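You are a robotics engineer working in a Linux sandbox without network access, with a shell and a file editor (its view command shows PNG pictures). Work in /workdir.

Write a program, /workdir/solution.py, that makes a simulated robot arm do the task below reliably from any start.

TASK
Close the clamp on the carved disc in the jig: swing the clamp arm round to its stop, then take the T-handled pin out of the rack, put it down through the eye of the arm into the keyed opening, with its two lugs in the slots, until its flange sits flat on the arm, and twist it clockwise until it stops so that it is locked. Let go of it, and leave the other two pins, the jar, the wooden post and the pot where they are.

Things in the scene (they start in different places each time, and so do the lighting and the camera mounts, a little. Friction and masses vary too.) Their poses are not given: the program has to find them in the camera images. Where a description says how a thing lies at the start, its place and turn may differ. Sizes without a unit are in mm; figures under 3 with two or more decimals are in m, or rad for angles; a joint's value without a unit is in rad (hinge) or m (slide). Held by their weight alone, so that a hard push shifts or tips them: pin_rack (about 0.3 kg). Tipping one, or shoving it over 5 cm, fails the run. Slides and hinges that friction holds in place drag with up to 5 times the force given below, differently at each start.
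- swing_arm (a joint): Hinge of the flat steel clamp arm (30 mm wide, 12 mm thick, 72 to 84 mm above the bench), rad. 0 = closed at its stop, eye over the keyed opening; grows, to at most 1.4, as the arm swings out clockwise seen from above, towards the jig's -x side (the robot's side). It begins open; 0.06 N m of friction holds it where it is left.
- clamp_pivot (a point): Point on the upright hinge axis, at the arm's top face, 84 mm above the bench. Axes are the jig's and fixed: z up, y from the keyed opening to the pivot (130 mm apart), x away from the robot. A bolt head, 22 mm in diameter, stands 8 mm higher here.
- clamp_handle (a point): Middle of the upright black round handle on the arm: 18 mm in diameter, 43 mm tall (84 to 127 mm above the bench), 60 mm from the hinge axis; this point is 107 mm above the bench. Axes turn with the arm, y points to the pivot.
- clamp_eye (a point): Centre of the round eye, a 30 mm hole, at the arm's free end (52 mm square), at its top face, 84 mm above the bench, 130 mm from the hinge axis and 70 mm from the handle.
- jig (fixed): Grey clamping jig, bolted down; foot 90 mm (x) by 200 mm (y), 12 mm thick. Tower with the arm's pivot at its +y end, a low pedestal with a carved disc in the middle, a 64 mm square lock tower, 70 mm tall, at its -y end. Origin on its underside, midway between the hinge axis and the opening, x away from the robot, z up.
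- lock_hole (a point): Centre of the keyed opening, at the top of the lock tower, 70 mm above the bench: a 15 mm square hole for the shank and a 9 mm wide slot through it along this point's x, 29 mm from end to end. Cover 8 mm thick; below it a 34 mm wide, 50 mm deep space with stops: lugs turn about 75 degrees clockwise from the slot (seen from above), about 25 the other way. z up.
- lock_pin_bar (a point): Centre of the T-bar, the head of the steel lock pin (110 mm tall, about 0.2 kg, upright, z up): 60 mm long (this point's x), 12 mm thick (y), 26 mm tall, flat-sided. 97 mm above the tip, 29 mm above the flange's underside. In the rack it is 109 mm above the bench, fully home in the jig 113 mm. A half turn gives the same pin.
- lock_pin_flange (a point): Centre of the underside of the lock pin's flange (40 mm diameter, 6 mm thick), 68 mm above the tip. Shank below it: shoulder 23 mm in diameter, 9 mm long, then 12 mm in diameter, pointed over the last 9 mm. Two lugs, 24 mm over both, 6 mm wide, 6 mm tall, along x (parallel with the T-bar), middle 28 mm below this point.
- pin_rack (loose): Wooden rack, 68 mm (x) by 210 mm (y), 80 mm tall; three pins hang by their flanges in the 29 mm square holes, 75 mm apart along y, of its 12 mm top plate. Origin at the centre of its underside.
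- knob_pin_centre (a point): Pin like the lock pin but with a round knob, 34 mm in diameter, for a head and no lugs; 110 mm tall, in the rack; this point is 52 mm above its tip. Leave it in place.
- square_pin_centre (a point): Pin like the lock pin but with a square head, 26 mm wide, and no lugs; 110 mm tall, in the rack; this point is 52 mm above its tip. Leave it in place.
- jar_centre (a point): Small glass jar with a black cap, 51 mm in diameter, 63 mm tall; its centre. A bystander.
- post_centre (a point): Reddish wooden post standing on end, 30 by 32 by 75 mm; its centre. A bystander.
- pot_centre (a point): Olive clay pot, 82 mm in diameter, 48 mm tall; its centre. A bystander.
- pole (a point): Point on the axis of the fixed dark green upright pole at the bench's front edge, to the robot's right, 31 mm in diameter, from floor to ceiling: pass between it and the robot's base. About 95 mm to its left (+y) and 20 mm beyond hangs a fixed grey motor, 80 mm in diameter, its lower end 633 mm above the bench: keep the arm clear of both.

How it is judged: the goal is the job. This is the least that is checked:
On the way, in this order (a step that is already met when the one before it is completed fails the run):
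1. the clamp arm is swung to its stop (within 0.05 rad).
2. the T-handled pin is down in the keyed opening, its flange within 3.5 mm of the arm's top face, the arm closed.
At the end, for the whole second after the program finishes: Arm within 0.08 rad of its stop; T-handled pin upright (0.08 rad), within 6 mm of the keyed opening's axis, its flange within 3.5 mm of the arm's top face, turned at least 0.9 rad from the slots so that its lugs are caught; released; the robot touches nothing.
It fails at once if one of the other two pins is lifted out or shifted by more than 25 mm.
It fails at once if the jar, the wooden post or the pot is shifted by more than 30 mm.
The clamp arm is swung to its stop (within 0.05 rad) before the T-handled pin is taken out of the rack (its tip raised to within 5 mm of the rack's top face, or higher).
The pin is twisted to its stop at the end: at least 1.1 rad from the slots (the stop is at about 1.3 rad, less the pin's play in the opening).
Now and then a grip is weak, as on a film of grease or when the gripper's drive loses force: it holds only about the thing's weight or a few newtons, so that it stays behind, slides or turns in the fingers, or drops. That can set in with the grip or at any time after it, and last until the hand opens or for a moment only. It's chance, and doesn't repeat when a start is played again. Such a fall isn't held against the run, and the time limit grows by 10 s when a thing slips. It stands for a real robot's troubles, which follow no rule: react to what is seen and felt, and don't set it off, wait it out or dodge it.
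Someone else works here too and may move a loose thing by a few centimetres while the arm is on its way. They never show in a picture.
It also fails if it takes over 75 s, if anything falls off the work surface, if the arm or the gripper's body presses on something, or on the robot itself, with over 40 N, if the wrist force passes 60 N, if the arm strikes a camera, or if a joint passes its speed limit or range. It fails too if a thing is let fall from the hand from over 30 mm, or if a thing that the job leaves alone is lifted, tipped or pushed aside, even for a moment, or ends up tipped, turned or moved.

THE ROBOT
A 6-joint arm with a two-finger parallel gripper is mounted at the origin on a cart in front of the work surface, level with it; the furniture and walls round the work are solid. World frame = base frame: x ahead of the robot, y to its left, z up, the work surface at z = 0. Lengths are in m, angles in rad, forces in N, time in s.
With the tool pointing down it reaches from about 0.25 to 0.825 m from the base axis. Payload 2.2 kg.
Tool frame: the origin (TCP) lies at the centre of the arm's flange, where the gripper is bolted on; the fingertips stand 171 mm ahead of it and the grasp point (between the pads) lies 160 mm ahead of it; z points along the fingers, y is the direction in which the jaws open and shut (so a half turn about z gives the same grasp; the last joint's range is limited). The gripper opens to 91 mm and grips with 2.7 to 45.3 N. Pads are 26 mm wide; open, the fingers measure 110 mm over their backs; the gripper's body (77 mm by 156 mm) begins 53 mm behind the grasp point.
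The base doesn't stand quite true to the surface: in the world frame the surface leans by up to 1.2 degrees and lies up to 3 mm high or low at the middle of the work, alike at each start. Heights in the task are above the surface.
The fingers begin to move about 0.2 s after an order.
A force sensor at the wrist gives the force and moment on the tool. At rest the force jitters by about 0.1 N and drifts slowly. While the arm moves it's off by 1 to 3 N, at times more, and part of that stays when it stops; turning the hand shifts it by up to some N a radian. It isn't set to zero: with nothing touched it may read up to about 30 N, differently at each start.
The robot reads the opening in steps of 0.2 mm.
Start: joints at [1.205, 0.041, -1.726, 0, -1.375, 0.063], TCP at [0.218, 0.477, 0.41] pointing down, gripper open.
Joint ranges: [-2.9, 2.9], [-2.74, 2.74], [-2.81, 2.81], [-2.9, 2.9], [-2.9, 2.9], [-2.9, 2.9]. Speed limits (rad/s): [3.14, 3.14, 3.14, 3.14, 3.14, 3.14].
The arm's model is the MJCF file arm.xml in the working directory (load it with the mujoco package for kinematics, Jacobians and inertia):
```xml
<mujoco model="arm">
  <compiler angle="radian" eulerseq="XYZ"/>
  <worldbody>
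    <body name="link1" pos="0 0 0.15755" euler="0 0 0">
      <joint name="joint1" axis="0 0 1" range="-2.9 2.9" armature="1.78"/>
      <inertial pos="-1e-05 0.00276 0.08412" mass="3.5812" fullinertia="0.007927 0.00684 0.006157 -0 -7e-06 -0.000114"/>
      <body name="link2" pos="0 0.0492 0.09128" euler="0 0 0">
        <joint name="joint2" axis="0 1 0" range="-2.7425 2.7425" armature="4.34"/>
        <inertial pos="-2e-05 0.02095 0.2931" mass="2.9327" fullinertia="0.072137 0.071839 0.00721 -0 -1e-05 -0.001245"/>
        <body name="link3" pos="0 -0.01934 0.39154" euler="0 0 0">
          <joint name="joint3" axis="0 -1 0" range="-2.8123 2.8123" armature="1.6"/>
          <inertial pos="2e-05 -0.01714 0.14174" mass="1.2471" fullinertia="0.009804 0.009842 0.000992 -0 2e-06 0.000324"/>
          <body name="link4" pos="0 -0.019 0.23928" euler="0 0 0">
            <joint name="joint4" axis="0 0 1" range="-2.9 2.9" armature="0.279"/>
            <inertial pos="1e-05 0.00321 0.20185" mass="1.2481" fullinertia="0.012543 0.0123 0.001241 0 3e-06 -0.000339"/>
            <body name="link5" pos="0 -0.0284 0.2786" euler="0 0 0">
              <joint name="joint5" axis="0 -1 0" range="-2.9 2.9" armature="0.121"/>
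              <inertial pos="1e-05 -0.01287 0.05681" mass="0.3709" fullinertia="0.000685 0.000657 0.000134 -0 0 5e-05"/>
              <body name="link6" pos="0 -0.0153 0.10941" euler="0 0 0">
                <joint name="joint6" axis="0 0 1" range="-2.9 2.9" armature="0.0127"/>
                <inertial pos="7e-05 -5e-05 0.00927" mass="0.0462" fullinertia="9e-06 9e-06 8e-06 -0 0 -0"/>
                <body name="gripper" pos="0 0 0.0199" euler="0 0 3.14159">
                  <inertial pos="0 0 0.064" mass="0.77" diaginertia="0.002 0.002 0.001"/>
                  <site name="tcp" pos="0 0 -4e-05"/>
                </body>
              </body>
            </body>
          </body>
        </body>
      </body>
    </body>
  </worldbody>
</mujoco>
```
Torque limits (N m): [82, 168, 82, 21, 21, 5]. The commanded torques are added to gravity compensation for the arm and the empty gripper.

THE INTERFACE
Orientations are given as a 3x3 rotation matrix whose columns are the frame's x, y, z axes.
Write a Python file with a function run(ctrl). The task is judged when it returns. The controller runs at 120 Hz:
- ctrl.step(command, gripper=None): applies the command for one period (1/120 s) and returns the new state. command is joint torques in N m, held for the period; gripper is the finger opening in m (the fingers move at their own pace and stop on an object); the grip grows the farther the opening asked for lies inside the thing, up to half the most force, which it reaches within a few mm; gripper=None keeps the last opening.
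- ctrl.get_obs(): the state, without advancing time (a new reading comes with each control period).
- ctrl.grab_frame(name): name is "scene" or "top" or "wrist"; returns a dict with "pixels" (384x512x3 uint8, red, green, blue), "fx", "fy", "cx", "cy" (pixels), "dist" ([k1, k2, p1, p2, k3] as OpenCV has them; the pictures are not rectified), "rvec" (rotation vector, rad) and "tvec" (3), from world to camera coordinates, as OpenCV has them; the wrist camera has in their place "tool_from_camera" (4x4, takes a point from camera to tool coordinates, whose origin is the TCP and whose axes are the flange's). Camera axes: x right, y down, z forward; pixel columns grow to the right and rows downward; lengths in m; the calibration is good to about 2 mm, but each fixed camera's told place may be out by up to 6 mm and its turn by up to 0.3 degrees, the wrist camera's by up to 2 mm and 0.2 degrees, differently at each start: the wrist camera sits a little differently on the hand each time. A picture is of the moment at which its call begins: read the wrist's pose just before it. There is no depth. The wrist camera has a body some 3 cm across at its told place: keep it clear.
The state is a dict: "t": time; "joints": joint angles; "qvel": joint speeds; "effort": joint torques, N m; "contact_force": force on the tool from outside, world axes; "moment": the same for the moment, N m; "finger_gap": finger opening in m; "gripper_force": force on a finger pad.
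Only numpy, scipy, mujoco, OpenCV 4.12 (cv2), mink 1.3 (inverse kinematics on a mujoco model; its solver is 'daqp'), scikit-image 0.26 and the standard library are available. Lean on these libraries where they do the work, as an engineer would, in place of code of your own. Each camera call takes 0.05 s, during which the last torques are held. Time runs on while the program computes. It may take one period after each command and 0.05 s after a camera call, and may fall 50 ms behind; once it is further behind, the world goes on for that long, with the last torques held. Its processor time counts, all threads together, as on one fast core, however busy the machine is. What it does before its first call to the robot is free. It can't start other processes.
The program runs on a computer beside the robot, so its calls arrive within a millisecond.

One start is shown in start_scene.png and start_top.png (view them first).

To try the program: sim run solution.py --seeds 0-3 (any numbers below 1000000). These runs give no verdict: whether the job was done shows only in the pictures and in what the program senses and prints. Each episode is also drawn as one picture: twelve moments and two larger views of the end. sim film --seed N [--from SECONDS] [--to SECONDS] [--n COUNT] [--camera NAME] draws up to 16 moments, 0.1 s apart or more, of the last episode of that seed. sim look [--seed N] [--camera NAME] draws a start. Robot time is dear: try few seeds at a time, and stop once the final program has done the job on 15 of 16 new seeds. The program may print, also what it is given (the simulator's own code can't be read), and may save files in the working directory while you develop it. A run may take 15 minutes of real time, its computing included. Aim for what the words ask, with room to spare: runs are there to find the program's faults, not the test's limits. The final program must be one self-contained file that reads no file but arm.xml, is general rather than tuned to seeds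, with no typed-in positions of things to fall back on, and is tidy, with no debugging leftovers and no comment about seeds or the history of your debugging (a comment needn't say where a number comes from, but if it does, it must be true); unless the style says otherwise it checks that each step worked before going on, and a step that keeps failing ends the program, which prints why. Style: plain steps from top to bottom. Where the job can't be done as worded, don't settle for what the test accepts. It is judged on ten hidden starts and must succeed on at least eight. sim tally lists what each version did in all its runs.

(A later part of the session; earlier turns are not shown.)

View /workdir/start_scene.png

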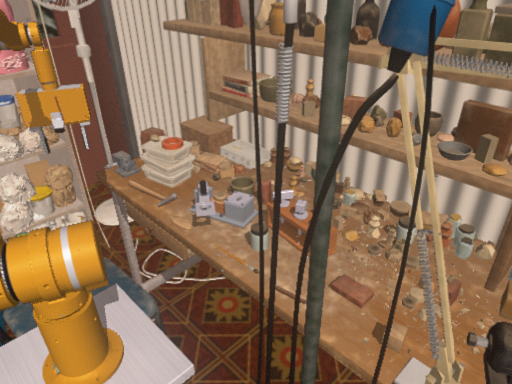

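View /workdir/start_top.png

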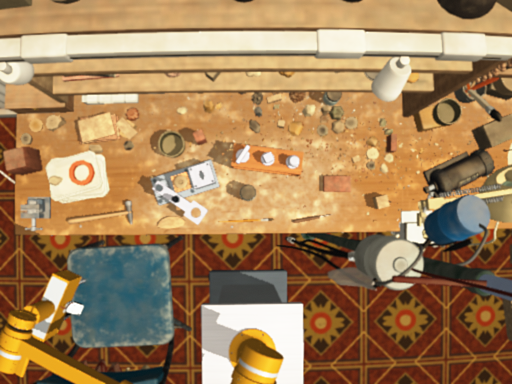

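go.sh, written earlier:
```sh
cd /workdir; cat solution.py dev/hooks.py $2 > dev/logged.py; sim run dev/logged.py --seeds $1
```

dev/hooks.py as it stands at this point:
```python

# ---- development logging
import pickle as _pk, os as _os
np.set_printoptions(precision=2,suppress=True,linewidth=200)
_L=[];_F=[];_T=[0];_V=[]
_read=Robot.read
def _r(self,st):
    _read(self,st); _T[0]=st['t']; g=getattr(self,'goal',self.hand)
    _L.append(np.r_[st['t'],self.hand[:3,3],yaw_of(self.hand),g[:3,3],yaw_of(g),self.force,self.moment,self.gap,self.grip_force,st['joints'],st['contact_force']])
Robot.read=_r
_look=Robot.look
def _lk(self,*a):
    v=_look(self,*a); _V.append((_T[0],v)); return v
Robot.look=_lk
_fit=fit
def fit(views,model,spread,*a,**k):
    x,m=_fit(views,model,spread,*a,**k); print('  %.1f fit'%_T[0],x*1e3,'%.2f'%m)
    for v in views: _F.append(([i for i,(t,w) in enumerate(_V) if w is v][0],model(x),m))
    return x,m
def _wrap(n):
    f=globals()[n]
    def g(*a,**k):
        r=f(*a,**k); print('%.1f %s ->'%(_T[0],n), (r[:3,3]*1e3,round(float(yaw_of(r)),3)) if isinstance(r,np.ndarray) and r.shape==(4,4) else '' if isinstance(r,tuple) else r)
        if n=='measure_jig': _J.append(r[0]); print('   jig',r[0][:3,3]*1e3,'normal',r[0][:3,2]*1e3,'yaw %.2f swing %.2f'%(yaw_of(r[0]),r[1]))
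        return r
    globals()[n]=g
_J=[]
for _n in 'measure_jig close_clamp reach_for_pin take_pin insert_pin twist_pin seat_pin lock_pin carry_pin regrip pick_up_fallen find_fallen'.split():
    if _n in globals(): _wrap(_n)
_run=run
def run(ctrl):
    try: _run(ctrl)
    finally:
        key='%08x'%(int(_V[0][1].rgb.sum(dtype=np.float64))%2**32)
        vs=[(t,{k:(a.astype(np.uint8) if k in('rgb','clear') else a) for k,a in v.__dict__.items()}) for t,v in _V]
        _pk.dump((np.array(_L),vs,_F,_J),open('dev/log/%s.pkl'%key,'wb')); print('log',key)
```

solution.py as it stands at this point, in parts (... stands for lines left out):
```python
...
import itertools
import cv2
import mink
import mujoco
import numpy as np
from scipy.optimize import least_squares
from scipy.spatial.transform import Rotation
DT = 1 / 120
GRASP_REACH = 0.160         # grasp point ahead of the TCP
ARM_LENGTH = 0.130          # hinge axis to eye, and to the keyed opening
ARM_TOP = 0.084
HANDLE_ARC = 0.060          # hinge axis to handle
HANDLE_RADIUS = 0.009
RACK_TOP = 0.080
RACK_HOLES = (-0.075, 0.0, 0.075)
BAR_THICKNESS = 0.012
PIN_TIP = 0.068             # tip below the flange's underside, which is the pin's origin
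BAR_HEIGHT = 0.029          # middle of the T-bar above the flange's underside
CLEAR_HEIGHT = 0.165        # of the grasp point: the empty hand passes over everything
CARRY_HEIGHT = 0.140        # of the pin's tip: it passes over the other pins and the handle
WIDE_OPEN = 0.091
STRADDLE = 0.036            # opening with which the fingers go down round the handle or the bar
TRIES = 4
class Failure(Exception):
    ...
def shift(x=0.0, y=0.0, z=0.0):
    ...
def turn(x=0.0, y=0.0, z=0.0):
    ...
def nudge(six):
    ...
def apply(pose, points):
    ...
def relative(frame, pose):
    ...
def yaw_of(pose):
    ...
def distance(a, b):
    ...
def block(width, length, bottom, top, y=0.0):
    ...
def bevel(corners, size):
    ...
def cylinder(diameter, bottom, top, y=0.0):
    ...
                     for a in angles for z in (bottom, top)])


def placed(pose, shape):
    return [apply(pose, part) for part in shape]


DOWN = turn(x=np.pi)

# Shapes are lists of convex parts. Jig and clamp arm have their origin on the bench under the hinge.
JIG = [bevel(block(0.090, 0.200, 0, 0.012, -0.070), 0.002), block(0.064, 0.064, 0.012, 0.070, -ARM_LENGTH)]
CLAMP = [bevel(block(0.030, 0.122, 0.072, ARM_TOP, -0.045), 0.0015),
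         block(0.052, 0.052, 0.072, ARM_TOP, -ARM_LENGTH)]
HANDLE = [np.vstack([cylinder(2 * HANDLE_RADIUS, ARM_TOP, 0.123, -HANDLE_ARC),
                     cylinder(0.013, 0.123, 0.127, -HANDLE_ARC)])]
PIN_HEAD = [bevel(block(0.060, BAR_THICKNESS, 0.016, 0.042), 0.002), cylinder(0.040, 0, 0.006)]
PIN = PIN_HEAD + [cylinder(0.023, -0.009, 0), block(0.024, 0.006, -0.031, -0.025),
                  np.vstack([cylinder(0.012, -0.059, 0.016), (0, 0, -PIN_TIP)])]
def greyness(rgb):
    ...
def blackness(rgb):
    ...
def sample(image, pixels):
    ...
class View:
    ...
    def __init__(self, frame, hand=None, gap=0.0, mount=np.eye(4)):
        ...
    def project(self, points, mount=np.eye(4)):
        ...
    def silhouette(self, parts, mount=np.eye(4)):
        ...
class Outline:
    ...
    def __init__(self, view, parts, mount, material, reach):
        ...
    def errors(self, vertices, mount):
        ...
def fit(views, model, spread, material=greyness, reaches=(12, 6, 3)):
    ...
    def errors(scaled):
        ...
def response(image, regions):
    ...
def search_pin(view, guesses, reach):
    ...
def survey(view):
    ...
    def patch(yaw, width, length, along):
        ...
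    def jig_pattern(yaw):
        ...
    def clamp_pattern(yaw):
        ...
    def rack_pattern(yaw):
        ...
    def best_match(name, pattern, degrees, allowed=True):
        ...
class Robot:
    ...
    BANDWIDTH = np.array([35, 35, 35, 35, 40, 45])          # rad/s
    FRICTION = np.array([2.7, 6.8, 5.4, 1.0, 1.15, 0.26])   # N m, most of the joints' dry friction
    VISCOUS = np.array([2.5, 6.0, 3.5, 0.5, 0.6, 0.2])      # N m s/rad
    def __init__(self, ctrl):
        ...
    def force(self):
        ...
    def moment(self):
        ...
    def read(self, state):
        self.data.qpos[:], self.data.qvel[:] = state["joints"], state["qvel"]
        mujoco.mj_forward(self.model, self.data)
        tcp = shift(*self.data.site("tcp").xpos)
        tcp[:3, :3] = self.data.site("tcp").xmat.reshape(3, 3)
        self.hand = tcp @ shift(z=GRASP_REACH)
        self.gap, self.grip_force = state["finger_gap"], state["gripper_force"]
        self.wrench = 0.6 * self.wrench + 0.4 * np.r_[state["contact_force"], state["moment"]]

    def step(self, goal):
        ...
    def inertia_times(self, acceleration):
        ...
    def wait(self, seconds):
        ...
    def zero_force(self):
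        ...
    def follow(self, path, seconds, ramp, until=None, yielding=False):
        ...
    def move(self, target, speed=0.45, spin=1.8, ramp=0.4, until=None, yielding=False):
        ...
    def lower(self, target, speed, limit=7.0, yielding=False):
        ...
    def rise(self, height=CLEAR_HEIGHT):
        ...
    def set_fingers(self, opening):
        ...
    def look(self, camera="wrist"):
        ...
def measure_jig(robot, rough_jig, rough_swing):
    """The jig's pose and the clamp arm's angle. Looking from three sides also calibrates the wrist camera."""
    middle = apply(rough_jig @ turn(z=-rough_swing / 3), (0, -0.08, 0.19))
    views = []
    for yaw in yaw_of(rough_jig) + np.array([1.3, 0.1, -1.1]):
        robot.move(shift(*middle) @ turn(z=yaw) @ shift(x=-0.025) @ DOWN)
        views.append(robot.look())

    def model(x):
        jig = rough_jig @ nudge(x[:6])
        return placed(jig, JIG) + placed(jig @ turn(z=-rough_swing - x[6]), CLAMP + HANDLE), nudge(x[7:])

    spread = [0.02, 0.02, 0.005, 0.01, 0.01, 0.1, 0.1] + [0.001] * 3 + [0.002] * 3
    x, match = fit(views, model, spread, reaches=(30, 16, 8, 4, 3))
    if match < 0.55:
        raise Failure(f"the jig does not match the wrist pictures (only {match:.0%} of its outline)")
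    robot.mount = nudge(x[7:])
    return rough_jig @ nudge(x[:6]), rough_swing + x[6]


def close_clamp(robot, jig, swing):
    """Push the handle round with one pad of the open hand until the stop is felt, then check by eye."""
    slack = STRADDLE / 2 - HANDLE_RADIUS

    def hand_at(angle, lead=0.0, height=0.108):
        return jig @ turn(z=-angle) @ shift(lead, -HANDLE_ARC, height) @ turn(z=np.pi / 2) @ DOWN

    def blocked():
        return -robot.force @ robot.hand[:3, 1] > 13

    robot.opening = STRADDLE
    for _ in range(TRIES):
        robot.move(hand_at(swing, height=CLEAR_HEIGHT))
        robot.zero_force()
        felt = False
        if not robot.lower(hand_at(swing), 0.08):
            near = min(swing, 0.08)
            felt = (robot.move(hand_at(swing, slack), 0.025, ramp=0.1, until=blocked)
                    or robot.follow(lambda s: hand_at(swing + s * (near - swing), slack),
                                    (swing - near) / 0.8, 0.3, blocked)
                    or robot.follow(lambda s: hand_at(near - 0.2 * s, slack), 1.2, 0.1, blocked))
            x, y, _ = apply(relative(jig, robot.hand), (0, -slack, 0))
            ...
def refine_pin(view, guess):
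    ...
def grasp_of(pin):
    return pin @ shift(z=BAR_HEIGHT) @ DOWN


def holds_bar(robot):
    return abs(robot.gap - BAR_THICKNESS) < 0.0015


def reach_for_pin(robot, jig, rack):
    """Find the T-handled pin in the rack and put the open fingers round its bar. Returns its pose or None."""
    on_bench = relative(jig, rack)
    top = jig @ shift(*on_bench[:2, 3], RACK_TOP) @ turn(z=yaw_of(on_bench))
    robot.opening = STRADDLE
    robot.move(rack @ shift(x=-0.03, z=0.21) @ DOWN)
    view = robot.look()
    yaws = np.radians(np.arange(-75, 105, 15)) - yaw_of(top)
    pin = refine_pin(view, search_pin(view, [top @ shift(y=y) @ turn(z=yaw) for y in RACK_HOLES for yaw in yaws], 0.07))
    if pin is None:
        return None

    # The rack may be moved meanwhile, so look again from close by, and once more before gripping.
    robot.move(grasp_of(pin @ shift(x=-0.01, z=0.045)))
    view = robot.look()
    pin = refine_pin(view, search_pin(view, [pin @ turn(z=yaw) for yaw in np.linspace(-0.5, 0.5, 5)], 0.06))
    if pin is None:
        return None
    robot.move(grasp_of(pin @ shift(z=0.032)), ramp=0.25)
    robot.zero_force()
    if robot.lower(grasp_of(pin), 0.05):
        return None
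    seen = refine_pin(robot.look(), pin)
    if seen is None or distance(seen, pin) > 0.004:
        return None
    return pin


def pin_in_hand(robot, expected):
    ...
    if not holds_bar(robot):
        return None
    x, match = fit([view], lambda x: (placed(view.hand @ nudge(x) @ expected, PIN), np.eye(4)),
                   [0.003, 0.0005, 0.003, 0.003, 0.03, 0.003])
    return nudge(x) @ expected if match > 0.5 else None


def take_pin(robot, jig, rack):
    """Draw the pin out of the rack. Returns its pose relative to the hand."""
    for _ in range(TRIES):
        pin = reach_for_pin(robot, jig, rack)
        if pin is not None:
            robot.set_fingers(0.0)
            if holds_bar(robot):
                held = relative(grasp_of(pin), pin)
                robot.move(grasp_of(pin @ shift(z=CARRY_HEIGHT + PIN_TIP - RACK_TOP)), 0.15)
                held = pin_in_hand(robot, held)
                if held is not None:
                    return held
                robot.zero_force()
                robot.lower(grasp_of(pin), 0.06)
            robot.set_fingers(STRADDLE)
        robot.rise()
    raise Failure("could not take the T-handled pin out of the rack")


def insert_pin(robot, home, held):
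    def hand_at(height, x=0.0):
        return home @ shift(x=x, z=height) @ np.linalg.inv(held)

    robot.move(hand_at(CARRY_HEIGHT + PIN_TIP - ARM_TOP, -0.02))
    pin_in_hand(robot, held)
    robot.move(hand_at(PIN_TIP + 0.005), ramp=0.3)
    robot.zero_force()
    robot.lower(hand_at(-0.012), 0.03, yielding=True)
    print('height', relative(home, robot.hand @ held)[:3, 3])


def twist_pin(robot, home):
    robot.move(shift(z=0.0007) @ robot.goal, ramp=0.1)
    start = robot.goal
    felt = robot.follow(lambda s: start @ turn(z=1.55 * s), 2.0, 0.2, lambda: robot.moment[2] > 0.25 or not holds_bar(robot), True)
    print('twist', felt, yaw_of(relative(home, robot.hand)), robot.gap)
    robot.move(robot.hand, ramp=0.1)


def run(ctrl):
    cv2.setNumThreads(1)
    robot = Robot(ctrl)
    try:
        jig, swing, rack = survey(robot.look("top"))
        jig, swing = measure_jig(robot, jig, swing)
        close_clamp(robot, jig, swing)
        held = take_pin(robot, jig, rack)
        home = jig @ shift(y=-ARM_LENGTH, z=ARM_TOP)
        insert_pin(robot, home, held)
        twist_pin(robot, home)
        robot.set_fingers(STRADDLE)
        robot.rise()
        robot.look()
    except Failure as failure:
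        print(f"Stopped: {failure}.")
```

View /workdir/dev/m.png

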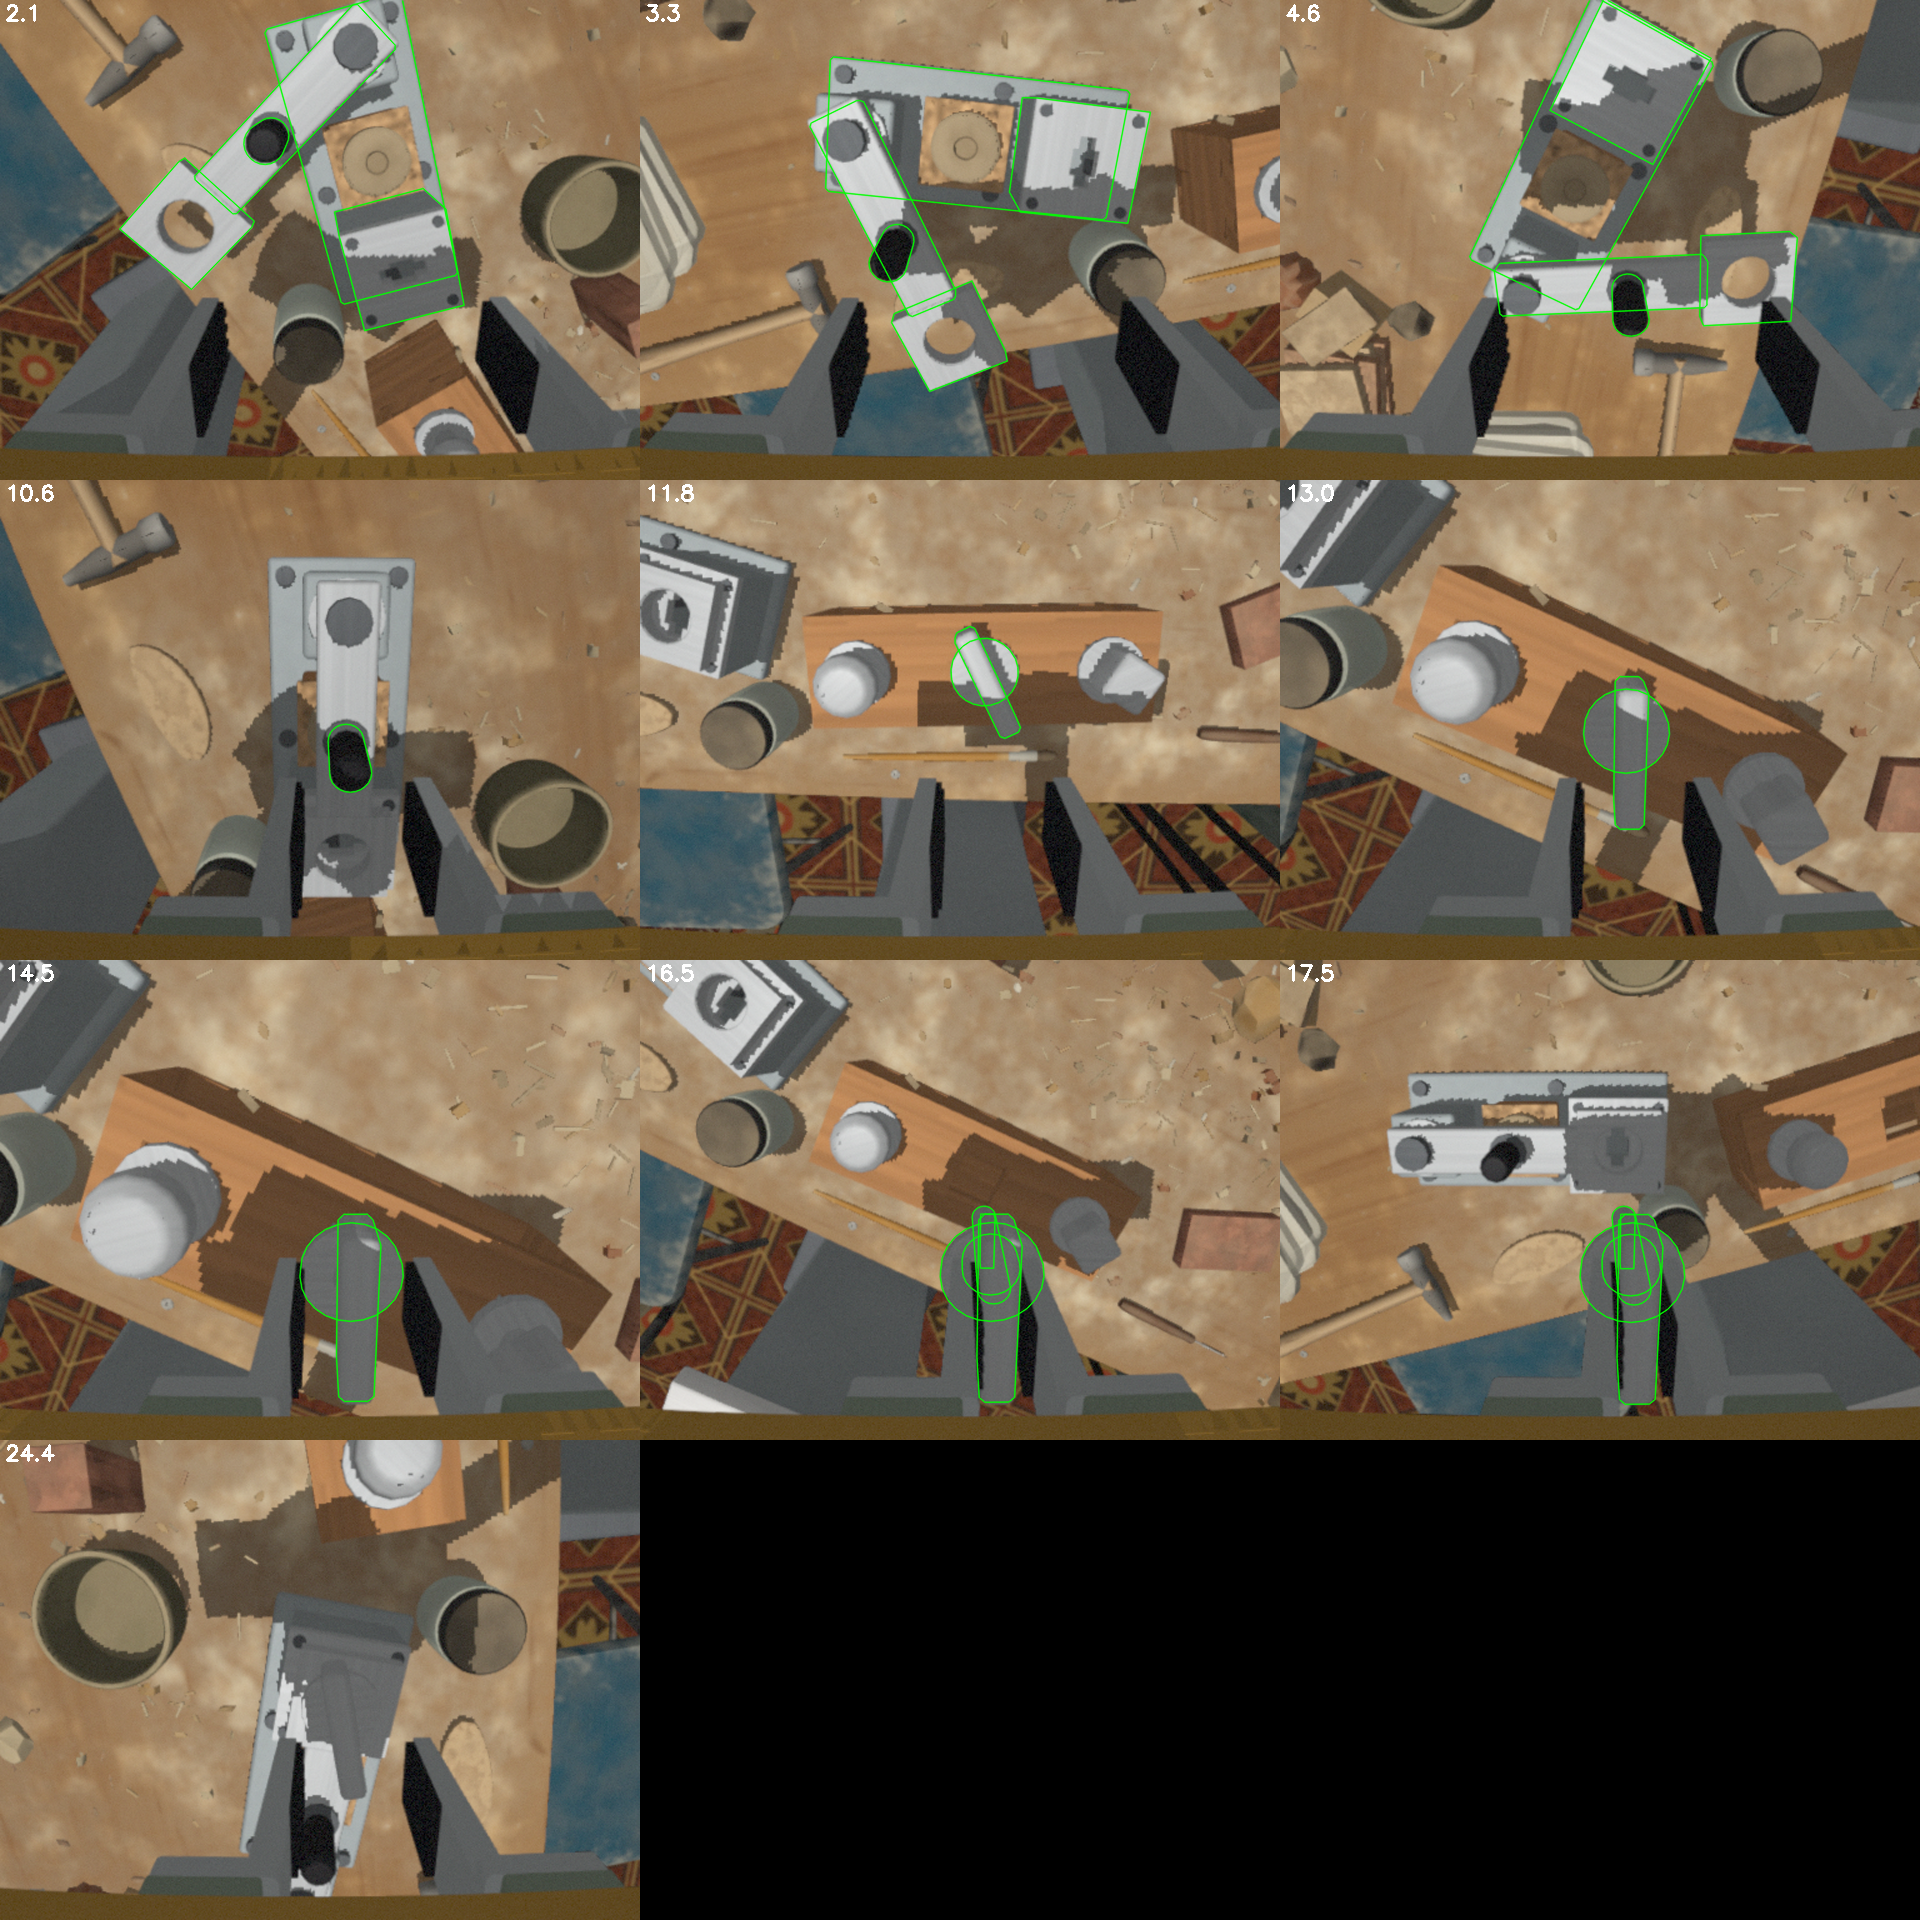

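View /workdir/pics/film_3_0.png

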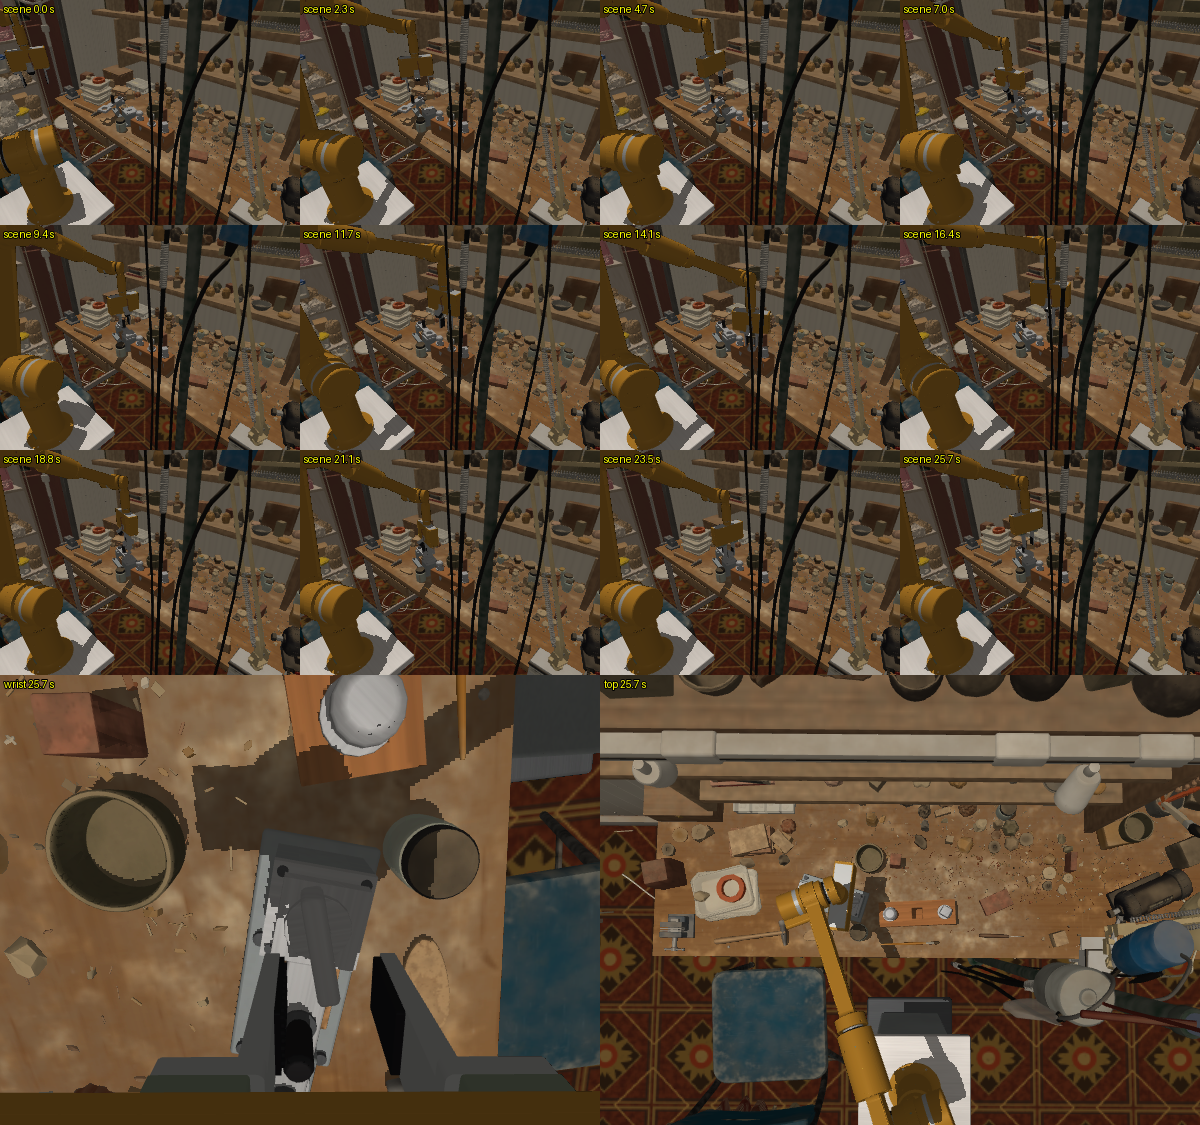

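```bash
cd /workdir; python - <<'E'
s=open('solution.py').read()
def rep(a,b):
    global s
    assert s.count(a)==1,a
    s=s.replace(a,b)
rep('''told pose
''','''told pose
        self.offset = np.zeros(3)   # the part of the force sensor's offset that turns with the hand
''')
rep('''        self.wrench = 0.6 * self.wrench + 0.4 * np.r_[state["contact_force"], state["moment"]]''',
'''        force = state["contact_force"] - tcp[:3, :3] @ self.offset
        self.wrench = 0.6 * self.wrench + 0.4 * np.r_[force, state["moment"]]''')
rep('''    """The jig's pose and the clamp arm's angle. Looking from three sides also calibrates the wrist camera."""''',
'''    """The jig's pose and the clamp arm's angle.

    Turning the hand between the pictures also calibrates the wrist camera and the force sensor.
    """''')
rep("    views = []\n","    views, forces = [], []\n")
rep('''        views.append(robot.look())
''','''        views.append(robot.look())
        forces.extend(robot.force[:2])
    equations = np.vstack([np.c_[view.hand[:2, :2], np.eye(2)] for view in views])
    robot.offset[:2] = np.linalg.lstsq(equations, forces)[0][:2]
''')
rep("spin=1.8","spin=1.6")
a=s.index("    def blocked():"); b=s.index("            x, y, _ = apply(relative(jig")
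s=s[:a]+'''    def resists(newtons):
        return lambda: -robot.force @ robot.hand[:3, 1] > newtons

    robot.opening = STRADDLE
    for _ in range(TRIES):
        robot.move(hand_at(swing, height=CLEAR_HEIGHT))
        robot.zero_force()
        felt = False
        if not robot.lower(hand_at(swing), 0.08):
            near = min(swing, 0.08)
            blocked = (robot.move(hand_at(swing, slack), 0.025, ramp=0.1, until=resists(15))
                       or robot.follow(lambda s: hand_at(swing + s * (near - swing), slack),
                                       (swing - near) / 0.8, 0.3, resists(15)))
            robot.zero_force()
            felt = blocked or robot.follow(lambda s: hand_at(near - 0.2 * s, slack), 1.2, 0.1, resists(8))
'''+s[b:]
a=s.index("def take_pin")
s=s[:a]+'''def take_pin(robot, jig, rack):
    """Draw the pin out of the rack, starting afresh if it slips. Returns its pose relative to the hand."""
    for _ in range(TRIES):
        pin = reach_for_pin(robot, jig, rack)
        if pin is not None:
            robot.set_fingers(0.0)
            robot.zero_force()

            # Along a diagonal of the square hole the lugs cannot catch under the rack's top plate.
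            diagonal = pin @ turn(z=np.pi / 4 - (yaw_of(pin) - yaw_of(rack)) % (np.pi / 2))
            if not any(robot.move(grasp_of(diagonal @ shift(z=lift)), 0.18, ramp=0.25,
                                  until=lambda: not holds_firmly(robot) or robot.force[2] < -6)
                       for lift in (0.006, CARRY_HEIGHT + PIN_TIP - RACK_TOP)):
                held = pin_in_hand(robot, GRIP)
                if held is not None and not has_slipped(held):
                    return held
            if holds_bar(robot):
                robot.lower(grasp_of(diagonal), 0.08)
            robot.set_fingers(STRADDLE)
        robot.rise()
    raise Failure("could not take the T-handled pin out of the rack")


def insert_pin(robot, home, held):
    """Carry the pin to the jig and put its shank through the eye into the keyed opening."""
    def hand_at(height, x=0.0):
        return home @ shift(x=x, z=height) @ np.linalg.inv(held)

    for _ in range(TRIES):
        # Just short of the eye the camera sees the pin against the bench instead of against steel.
        robot.move(hand_at(CARRY_HEIGHT + PIN_TIP - ARM_TOP, x=-0.015))
        held = pin_in_hand(robot, held)
        if held is None:
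            raise Failure("the pin dropped out of the hand on the way to the jig")
        robot.move(hand_at(PIN_TIP - 0.004), ramp=0.3)
        robot.zero_force()
        if not robot.lower(hand_at(0.036), 0.035, yielding=True):
            return held
        robot.move(hand_at(PIN_TIP + 0.01))
    raise Failure("the pin's tip does not enter the keyed opening")


def seat_pin(robot, home, held):
    """Press the pin down, turning it to and fro if the lugs miss the slots. True if the flange lands."""
    for wiggle in (0, 0.1, -0.2, 0.3, -0.4):
        if wiggle:
            robot.move(robot.goal @ held @ shift(z=0.003) @ turn(z=wiggle) @ np.linalg.inv(held), ramp=0.15)
        depth = relative(home, robot.goal @ held)[2, 3] + 0.008
        touched = robot.lower(robot.goal @ held @ shift(z=-depth) @ np.linalg.inv(held), 0.03, yielding=True)
        if not touched or not holds_bar(robot):
            return False
        if relative(home, robot.hand @ held)[2, 3] < 0.004:
            return True
    return False


def twist_pin(robot, home, held):
    """Turn the seated pin clockwise. True if it meets its stop, with the bar still flat between the pads."""
    def twist():
        return -yaw_of(relative(home, robot.hand @ held))

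    def turn_by(angle, rate, until):
        pin = robot.goal @ held
        return robot.follow(lambda s: pin @ turn(z=-angle * s) @ np.linalg.inv(held),
                            abs(angle) / rate, 0.15, until, yielding=True)

    def stopped():
        return robot.moment[2] > 0.2 or not holds_bar(robot)

    robot.move(shift(z=0.0007) @ robot.goal, ramp=0.1)
    ended = turn_by(max(1.15 - twist(), 0), 0.9, stopped) or turn_by(1.6 - twist(), 0.3, stopped)
    locked = ended and holds_firmly(robot) and twist() > 1.15
    turn_by(-0.04, 0.1, lambda: robot.moment[2] < 0.05)     # ease off, or the pin springs back when let go
    return locked


def regrip(robot, home, held):
    """Let go of the pin standing in the opening and grip it anew, seated or with its lugs on the cover."""
    yaw = np.clip(yaw_of(relative(home, robot.hand @ held)), -1.2, 0)
    robot.set_fingers(0.065)
    for height in (0, 0.017):
        robot.zero_force()
        robot.lower(grasp_of(home @ shift(z=height) @ turn(z=yaw)), 0.05)
        robot.zero_force()
        robot.set_fingers(0.0)
        if holds_bar(robot):
            return GRIP
        robot.set_fingers(0.065)
    return GRIP


def lock_pin(robot, home, held):
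    """Seat the pin and twist it to its stop."""
    for _ in range(TRIES):
        if seat_pin(robot, home, held) and not has_slipped(held) and twist_pin(robot, home, held):
            return
        held = regrip(robot, home, held)
    raise Failure("the pin does not seat and turn to its stop")


def run(ctrl):
    cv2.setNumThreads(1)
    robot = Robot(ctrl)
    try:
        jig, swing, rack = survey(robot.look("top"))
        jig, swing = measure_jig(robot, jig, swing)
        close_clamp(robot, jig, swing)
        held = take_pin(robot, jig, rack)
        home = jig @ shift(y=-ARM_LENGTH, z=ARM_TOP)
        held = insert_pin(robot, home, held)
        lock_pin(robot, home, held)
        robot.set_fingers(STRADDLE)
        robot.rise()
        print("The clamp is closed and the pin is locked.")
    except Failure as failure:
        print(f"Stopped: {failure}.")
    robot.wait(0.2)
'''
rep('''    return pin @ shift(z=BAR_HEIGHT) @ DOWN
''','''    return pin @ np.linalg.inv(GRIP)
''')
rep('''DOWN = turn(x=np.pi)
''','''DOWN = turn(x=np.pi)
GRIP = DOWN @ shift(z=-BAR_HEIGHT)      # the pin's pose in the hand when it is gripped as intended
''')
rep('''def reach_for_pin''','''def holds_firmly(robot):
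    return holds_bar(robot) and robot.grip_force > 15


def has_slipped(held):
    ends = [(0, 0, BAR_HEIGHT), (0, 0, -PIN_TIP)]
    return abs(apply(held, ends) - apply(GRIP, ends)).max() > 0.005


def reach_for_pin''')
open('solution.py','w').write(s)
h=open('dev/hooks.py').read()
h=h.replace("    try: _run(ctrl)\n","    try: _run(ctrl); _R[0].look()\n").replace("_read(self,st); ","_read(self,st); _R[0]=self; ").replace("_L=[];","_R=[0];_L=[];")
open('dev/hooks.py','w').write(h)
E
sh dev/go.sh 1-6
```

```text
seed 1: ran (28.7 s, 0.69 s of it while the program computed)
  peaks (forces smoothed over 0.04 s; joint_speed as a share of its limit): {'wrist_N': 9.95, 'joint_speed': 0.77}
  printed:
      5.3 fit [ -4.74 -11.88  -3.71  14.9   10.55  61.51  48.55   1.35  -1.24  -0.2    0.44  -0.09  -0.1 ] 0.85
    5.3 measure_jig -> 
       jig [501.83 -49.6   -3.71] normal [ 13.79 -11.96 999.83] yaw 0.27 swing 0.92
      11.6 fit [2.34] 0.58
    11.6 close_clamp -> None
      13.5 fit [ -1.68  -6.16 -15.05 104.64] 0.71
      14.6 fit [ 3.25 -0.34  9.54 -1.44] 0.91
      16.2 fit [ 0.07 -0.21  0.78 -1.32] 0.84
    16.2 reach_for_pin -> (array([518.55, 174.54,  73.29]), -0.42)
      18.5 fit [-0.74  0.64 -2.29  0.83 14.93  0.33] 0.83
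    18.5 take_pin -> (array([-0.3 ,  0.61, 26.71]), 0.0)
      19.9 fit [  1.51  -0.34  -0.19  -1.39 -10.95  -0.33] 0.89
    21.5 insert_pin -> (array([ 0.92,  0.31, 26.51]), -0.0)
    22.9 seat_pin -> True
    25.8 twist_pin -> True
    25.8 lock_pin -> None
    The clamp is closed and the pin is locked.
    log 046a6e9e
seed 2: ran (28.05 s, 0.75 s of it while the program computed)
  peaks (forces smoothed over 0.04 s; joint_speed as a share of its limit): {'wrist_N': 12.16, 'joint_speed': 0.71}
  printed:
      5.3 fit [-9.68 -1.18 -5.06 13.06 16.93 23.97 -4.09 -0.07 -2.17 -0.16 -0.43 -2.87 -0.18] 0.85
    5.3 measure_jig -> 
       jig [500.77 -34.16  -5.06] normal [ 19.38  -9.02 999.77] yaw 0.23 swing 0.87
      11.6 fit [6.9] 0.73
    11.6 close_clamp -> None
      13.1 fit [ 0.57 -2.82 -9.49 65.97] 0.95
      14.2 fit [ 2.88 -0.1   7.46 -1.21] 0.94
      15.8 fit [-0.65 -0.27 -0.79 -1.04] 1.00
    15.8 reach_for_pin -> (array([631.72, 156.72,  71.86]), -0.197)
      18.0 fit [-0.21  0.07 -0.45 -0.2   3.92 -0.03] 1.00
    18.0 take_pin -> (array([-0.1 ,  0.08, 28.55]), -0.0)
      19.3 fit [ 0.12  0.33 -0.71  2.05  3.07 -0.5 ] 0.89
    20.9 insert_pin -> (array([ 0.11,  0.35, 27.84]), -0.001)
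    22.3 seat_pin -> True
    25.2 twist_pin -> True
    25.2 lock_pin -> None
    The clamp is closed and the pin is locked.
    log 048042cc
seed 3: ran (27.84 s, 0.76 s of it while the program computed)
  peaks (forces smoothed over 0.04 s; joint_speed as a share of its limit): {'wrist_N': 11.22, 'joint_speed': 0.66}
  printed:
      5.2 fit [  0.66   0.7   -3.68   1.9   18.83 -36.18 -21.95  -0.45  -0.24  -0.16   0.64   0.97   0.28] 0.82
    5.2 measure_jig -> 
       jig [522.6   50.75  -3.68] normal [ 18.91  -0.59 999.82] yaw 0.05 swing 0.80
      11.4 fit [6.49] 0.60
    11.4 close_clamp -> None
      12.9 fit [-1.53 -1.72 -4.38 33.9 ] 0.93
      14.0 fit [ 2.21 -0.04  4.65  2.29] 0.96
      15.6 fit [-0.35 -0.17  0.07 -7.09] 0.95
    15.6 reach_for_pin -> (array([572.28, 171.04,  75.69]), 0.036)
      18.0 fit [-0.09  0.37 -0.98  6.67  5.09  0.13] 0.81
    18.0 take_pin -> (array([ 0.06,  0.17, 28.02]), 0.0)
      19.1 fit [-0.16 -0.16  0.54 -0.76 -1.17 -0.49] 0.98
    20.8 insert_pin -> (array([-0.13,  0.04, 28.56]), -0.0)
    22.1 seat_pin -> True
    25.0 twist_pin -> True
    25.0 lock_pin -> None
    The clamp is closed and the pin is locked.
    log 046c9a9a
seed 4: ran (49.52 s, 1.33 s of it while the program computed)
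  peaks (forces smoothed over 0.04 s; joint_speed as a share of its limit): {'wrist_N': 11.77, 'joint_speed': 0.53}
  printed:
      4.8 fit [ 1.45  1.41 -5.47  0.36 17.08 16.01 12.12 -0.4  -1.62 -0.16 -4.21  0.51  0.26] 0.85
    4.8 measure_jig -> 
       jig [604.76 287.99  -5.47] normal [ 16.45  -4.63 999.85] yaw -0.25 swing 1.04
      11.1 fit [5.81] 0.71
    11.1 close_clamp -> None
      12.8 fit [-2.03  0.14 -8.   96.36] 0.90
      13.9 fit [ 0.79 -0.04  3.04 -0.53] 0.91
      15.4 fit [  0.98   0.06   2.21 -19.22] 0.91
    15.4 reach_for_pin -> (array([519.99, -15.62,  69.65]), -0.428)
      17.9 fit [ 2.7  -0.09 -6.03  1.52 -5.24  0.28] 0.91
      21.9 fit [  -2.19   -0.91   -7.99 -131.78] 0.99
      23.1 fit [ 2.03  0.53  3.65 10.69] 0.94
      24.6 fit [  0.15   0.04   1.21 -14.31] 0.97
    24.6 reach_for_pin -> (array([519.98, -16.14,  70.26]), -1.168)
      26.9 fit [ 2.3  -0.16 -6.36  0.79 -8.3   0.12] 0.91
      30.9 fit [  -2.32   -1.13   -7.9  -130.95] 0.99
      32.1 fit [ 1.98  0.51  3.57 11.15] 0.95
      33.7 fit [  0.2    0.     1.26 -16.33] 0.99
    33.7 reach_for_pin -> (array([519.67, -16.1 ,  70.27]), -1.167)
      35.9 fit [ 2.36 -0.16 -6.64  0.75 -9.68  0.3 ] 0.98
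      39.9 fit [  -0.36   -1.51   -7.87 -132.58] 1.00
      41.1 fit [ 2.01  0.4   3.73 12.26] 0.94
      42.6 fit [  0.07   0.03   0.98 -19.51] 0.96
    42.6 reach_for_pin -> (array([519.41, -16.12,  70.44]), -1.168)
      44.9 fit [ 2.72 -0.2  -6.89  0.5  -7.38  0.56] 0.93
    Stopped: could not take the T-handled pin out of the rack.
    log 0494edac
seed 5: ran (32.85 s, 0.76 s of it while the program computed)
  peaks (forces smoothed over 0.04 s; joint_speed as a share of its limit): {'wrist_N': 14.27, 'joint_speed': 0.69}
  printed:
      5.5 fit [ 1.94 -3.18 -6.24 12.83 18.61 28.17 44.87 -0.08  1.57  0.01  2.43 -2.38 -0.17] 0.86
    5.5 measure_jig -> 
       jig [604.42 -76.45  -6.24] normal [ 16.59 -15.35 999.74] yaw -0.13 swing 1.18
      11.9 fit [1.17] 0.66
    11.9 close_clamp -> None
      13.8 fit [ -2.74   3.19 -13.59  60.11] 0.93
      14.9 fit [ 1.87  0.33  6.71 10.64] 0.95
      16.5 fit [-0.6  -0.1  -0.02  1.68] 0.81
    16.5 reach_for_pin -> (array([580.78, 288.29,  72.79]), -0.715)
      18.9 fit [-1.79  1.29 -0.12  7.66 25.46  0.19] 0.86
    18.9 take_pin -> (array([-1.05,  1.07, 28.87]), 0.0)
      20.6 fit [  2.43  -0.86  -3.01  -6.33 -15.94  -0.21] 1.00
    22.2 insert_pin -> (array([ 0.92,  0.39, 25.83]), -0.0)
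    23.7 seat_pin -> True
    26.4 twist_pin -> False
    28.6 regrip -> (array([ 0.,  0., 29.]), 0.0)
    28.7 seat_pin -> True
    30.0 twist_pin -> True
    30.0 lock_pin -> None
    The clamp is closed and the pin is locked.
    log 04609e1a
seed 6: ran (26.6 s, 0.8 s of it while the program computed)
  peaks (forces smoothed over 0.04 s; joint_speed as a share of its limit): {'wrist_N': 14.06, 'joint_speed': 0.53}
  printed:
      4.8 fit [  1.68   4.36  -1.13   3.83  19.38 -38.05 -42.42  -0.92  -0.53  -0.15   0.24   0.38   0.19] 0.85
    4.8 measure_jig -> 
       jig [562.83 330.3   -1.13] normal [ 19.14  -4.87 999.8 ] yaw -0.07 swing 0.73
      10.9 fit [7.22] 0.63
    10.9 close_clamp -> None
      12.3 fit [  -0.46   -1.15   -8.55 -122.41] 0.99
      13.4 fit [1.19 0.6  2.4  7.2 ] 0.85
      14.9 fit [ -1.19  -0.35  -0.51 -19.48] 0.79
    14.9 reach_for_pin -> (array([528.46, -31.83,  71.54]), -0.377)
      17.2 fit [-0.73  0.87 -3.41 13.65 26.81  0.6 ] 0.79
    17.2 take_pin -> (array([ 0.04,  0.48, 25.58]), 0.001)
      18.3 fit [ 0.48 -0.05 -1.1   0.83  0.36  0.3 ] 0.67
    19.9 insert_pin -> (array([ 0.53,  0.41, 24.48]), 0.001)
    21.2 seat_pin -> True
    23.7 twist_pin -> True
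    23.7 lock_pin -> None
    The clamp is closed and the pin is locked.
    log 03ff567a
seed 1 drawn, picture: /workdir/pics/film_9_1.png
seed 2 drawn, picture: /workdir/pics/film_9_2.png
seed 3 drawn, picture: /workdir/pics/film_9_3.png
seed 4 drawn, picture: /workdir/pics/film_9_4.png
seed 5 drawn, picture: /workdir/pics/film_9_5.png
seed 6 drawn, picture: /workdir/pics/film_9_6.png
6 run
```

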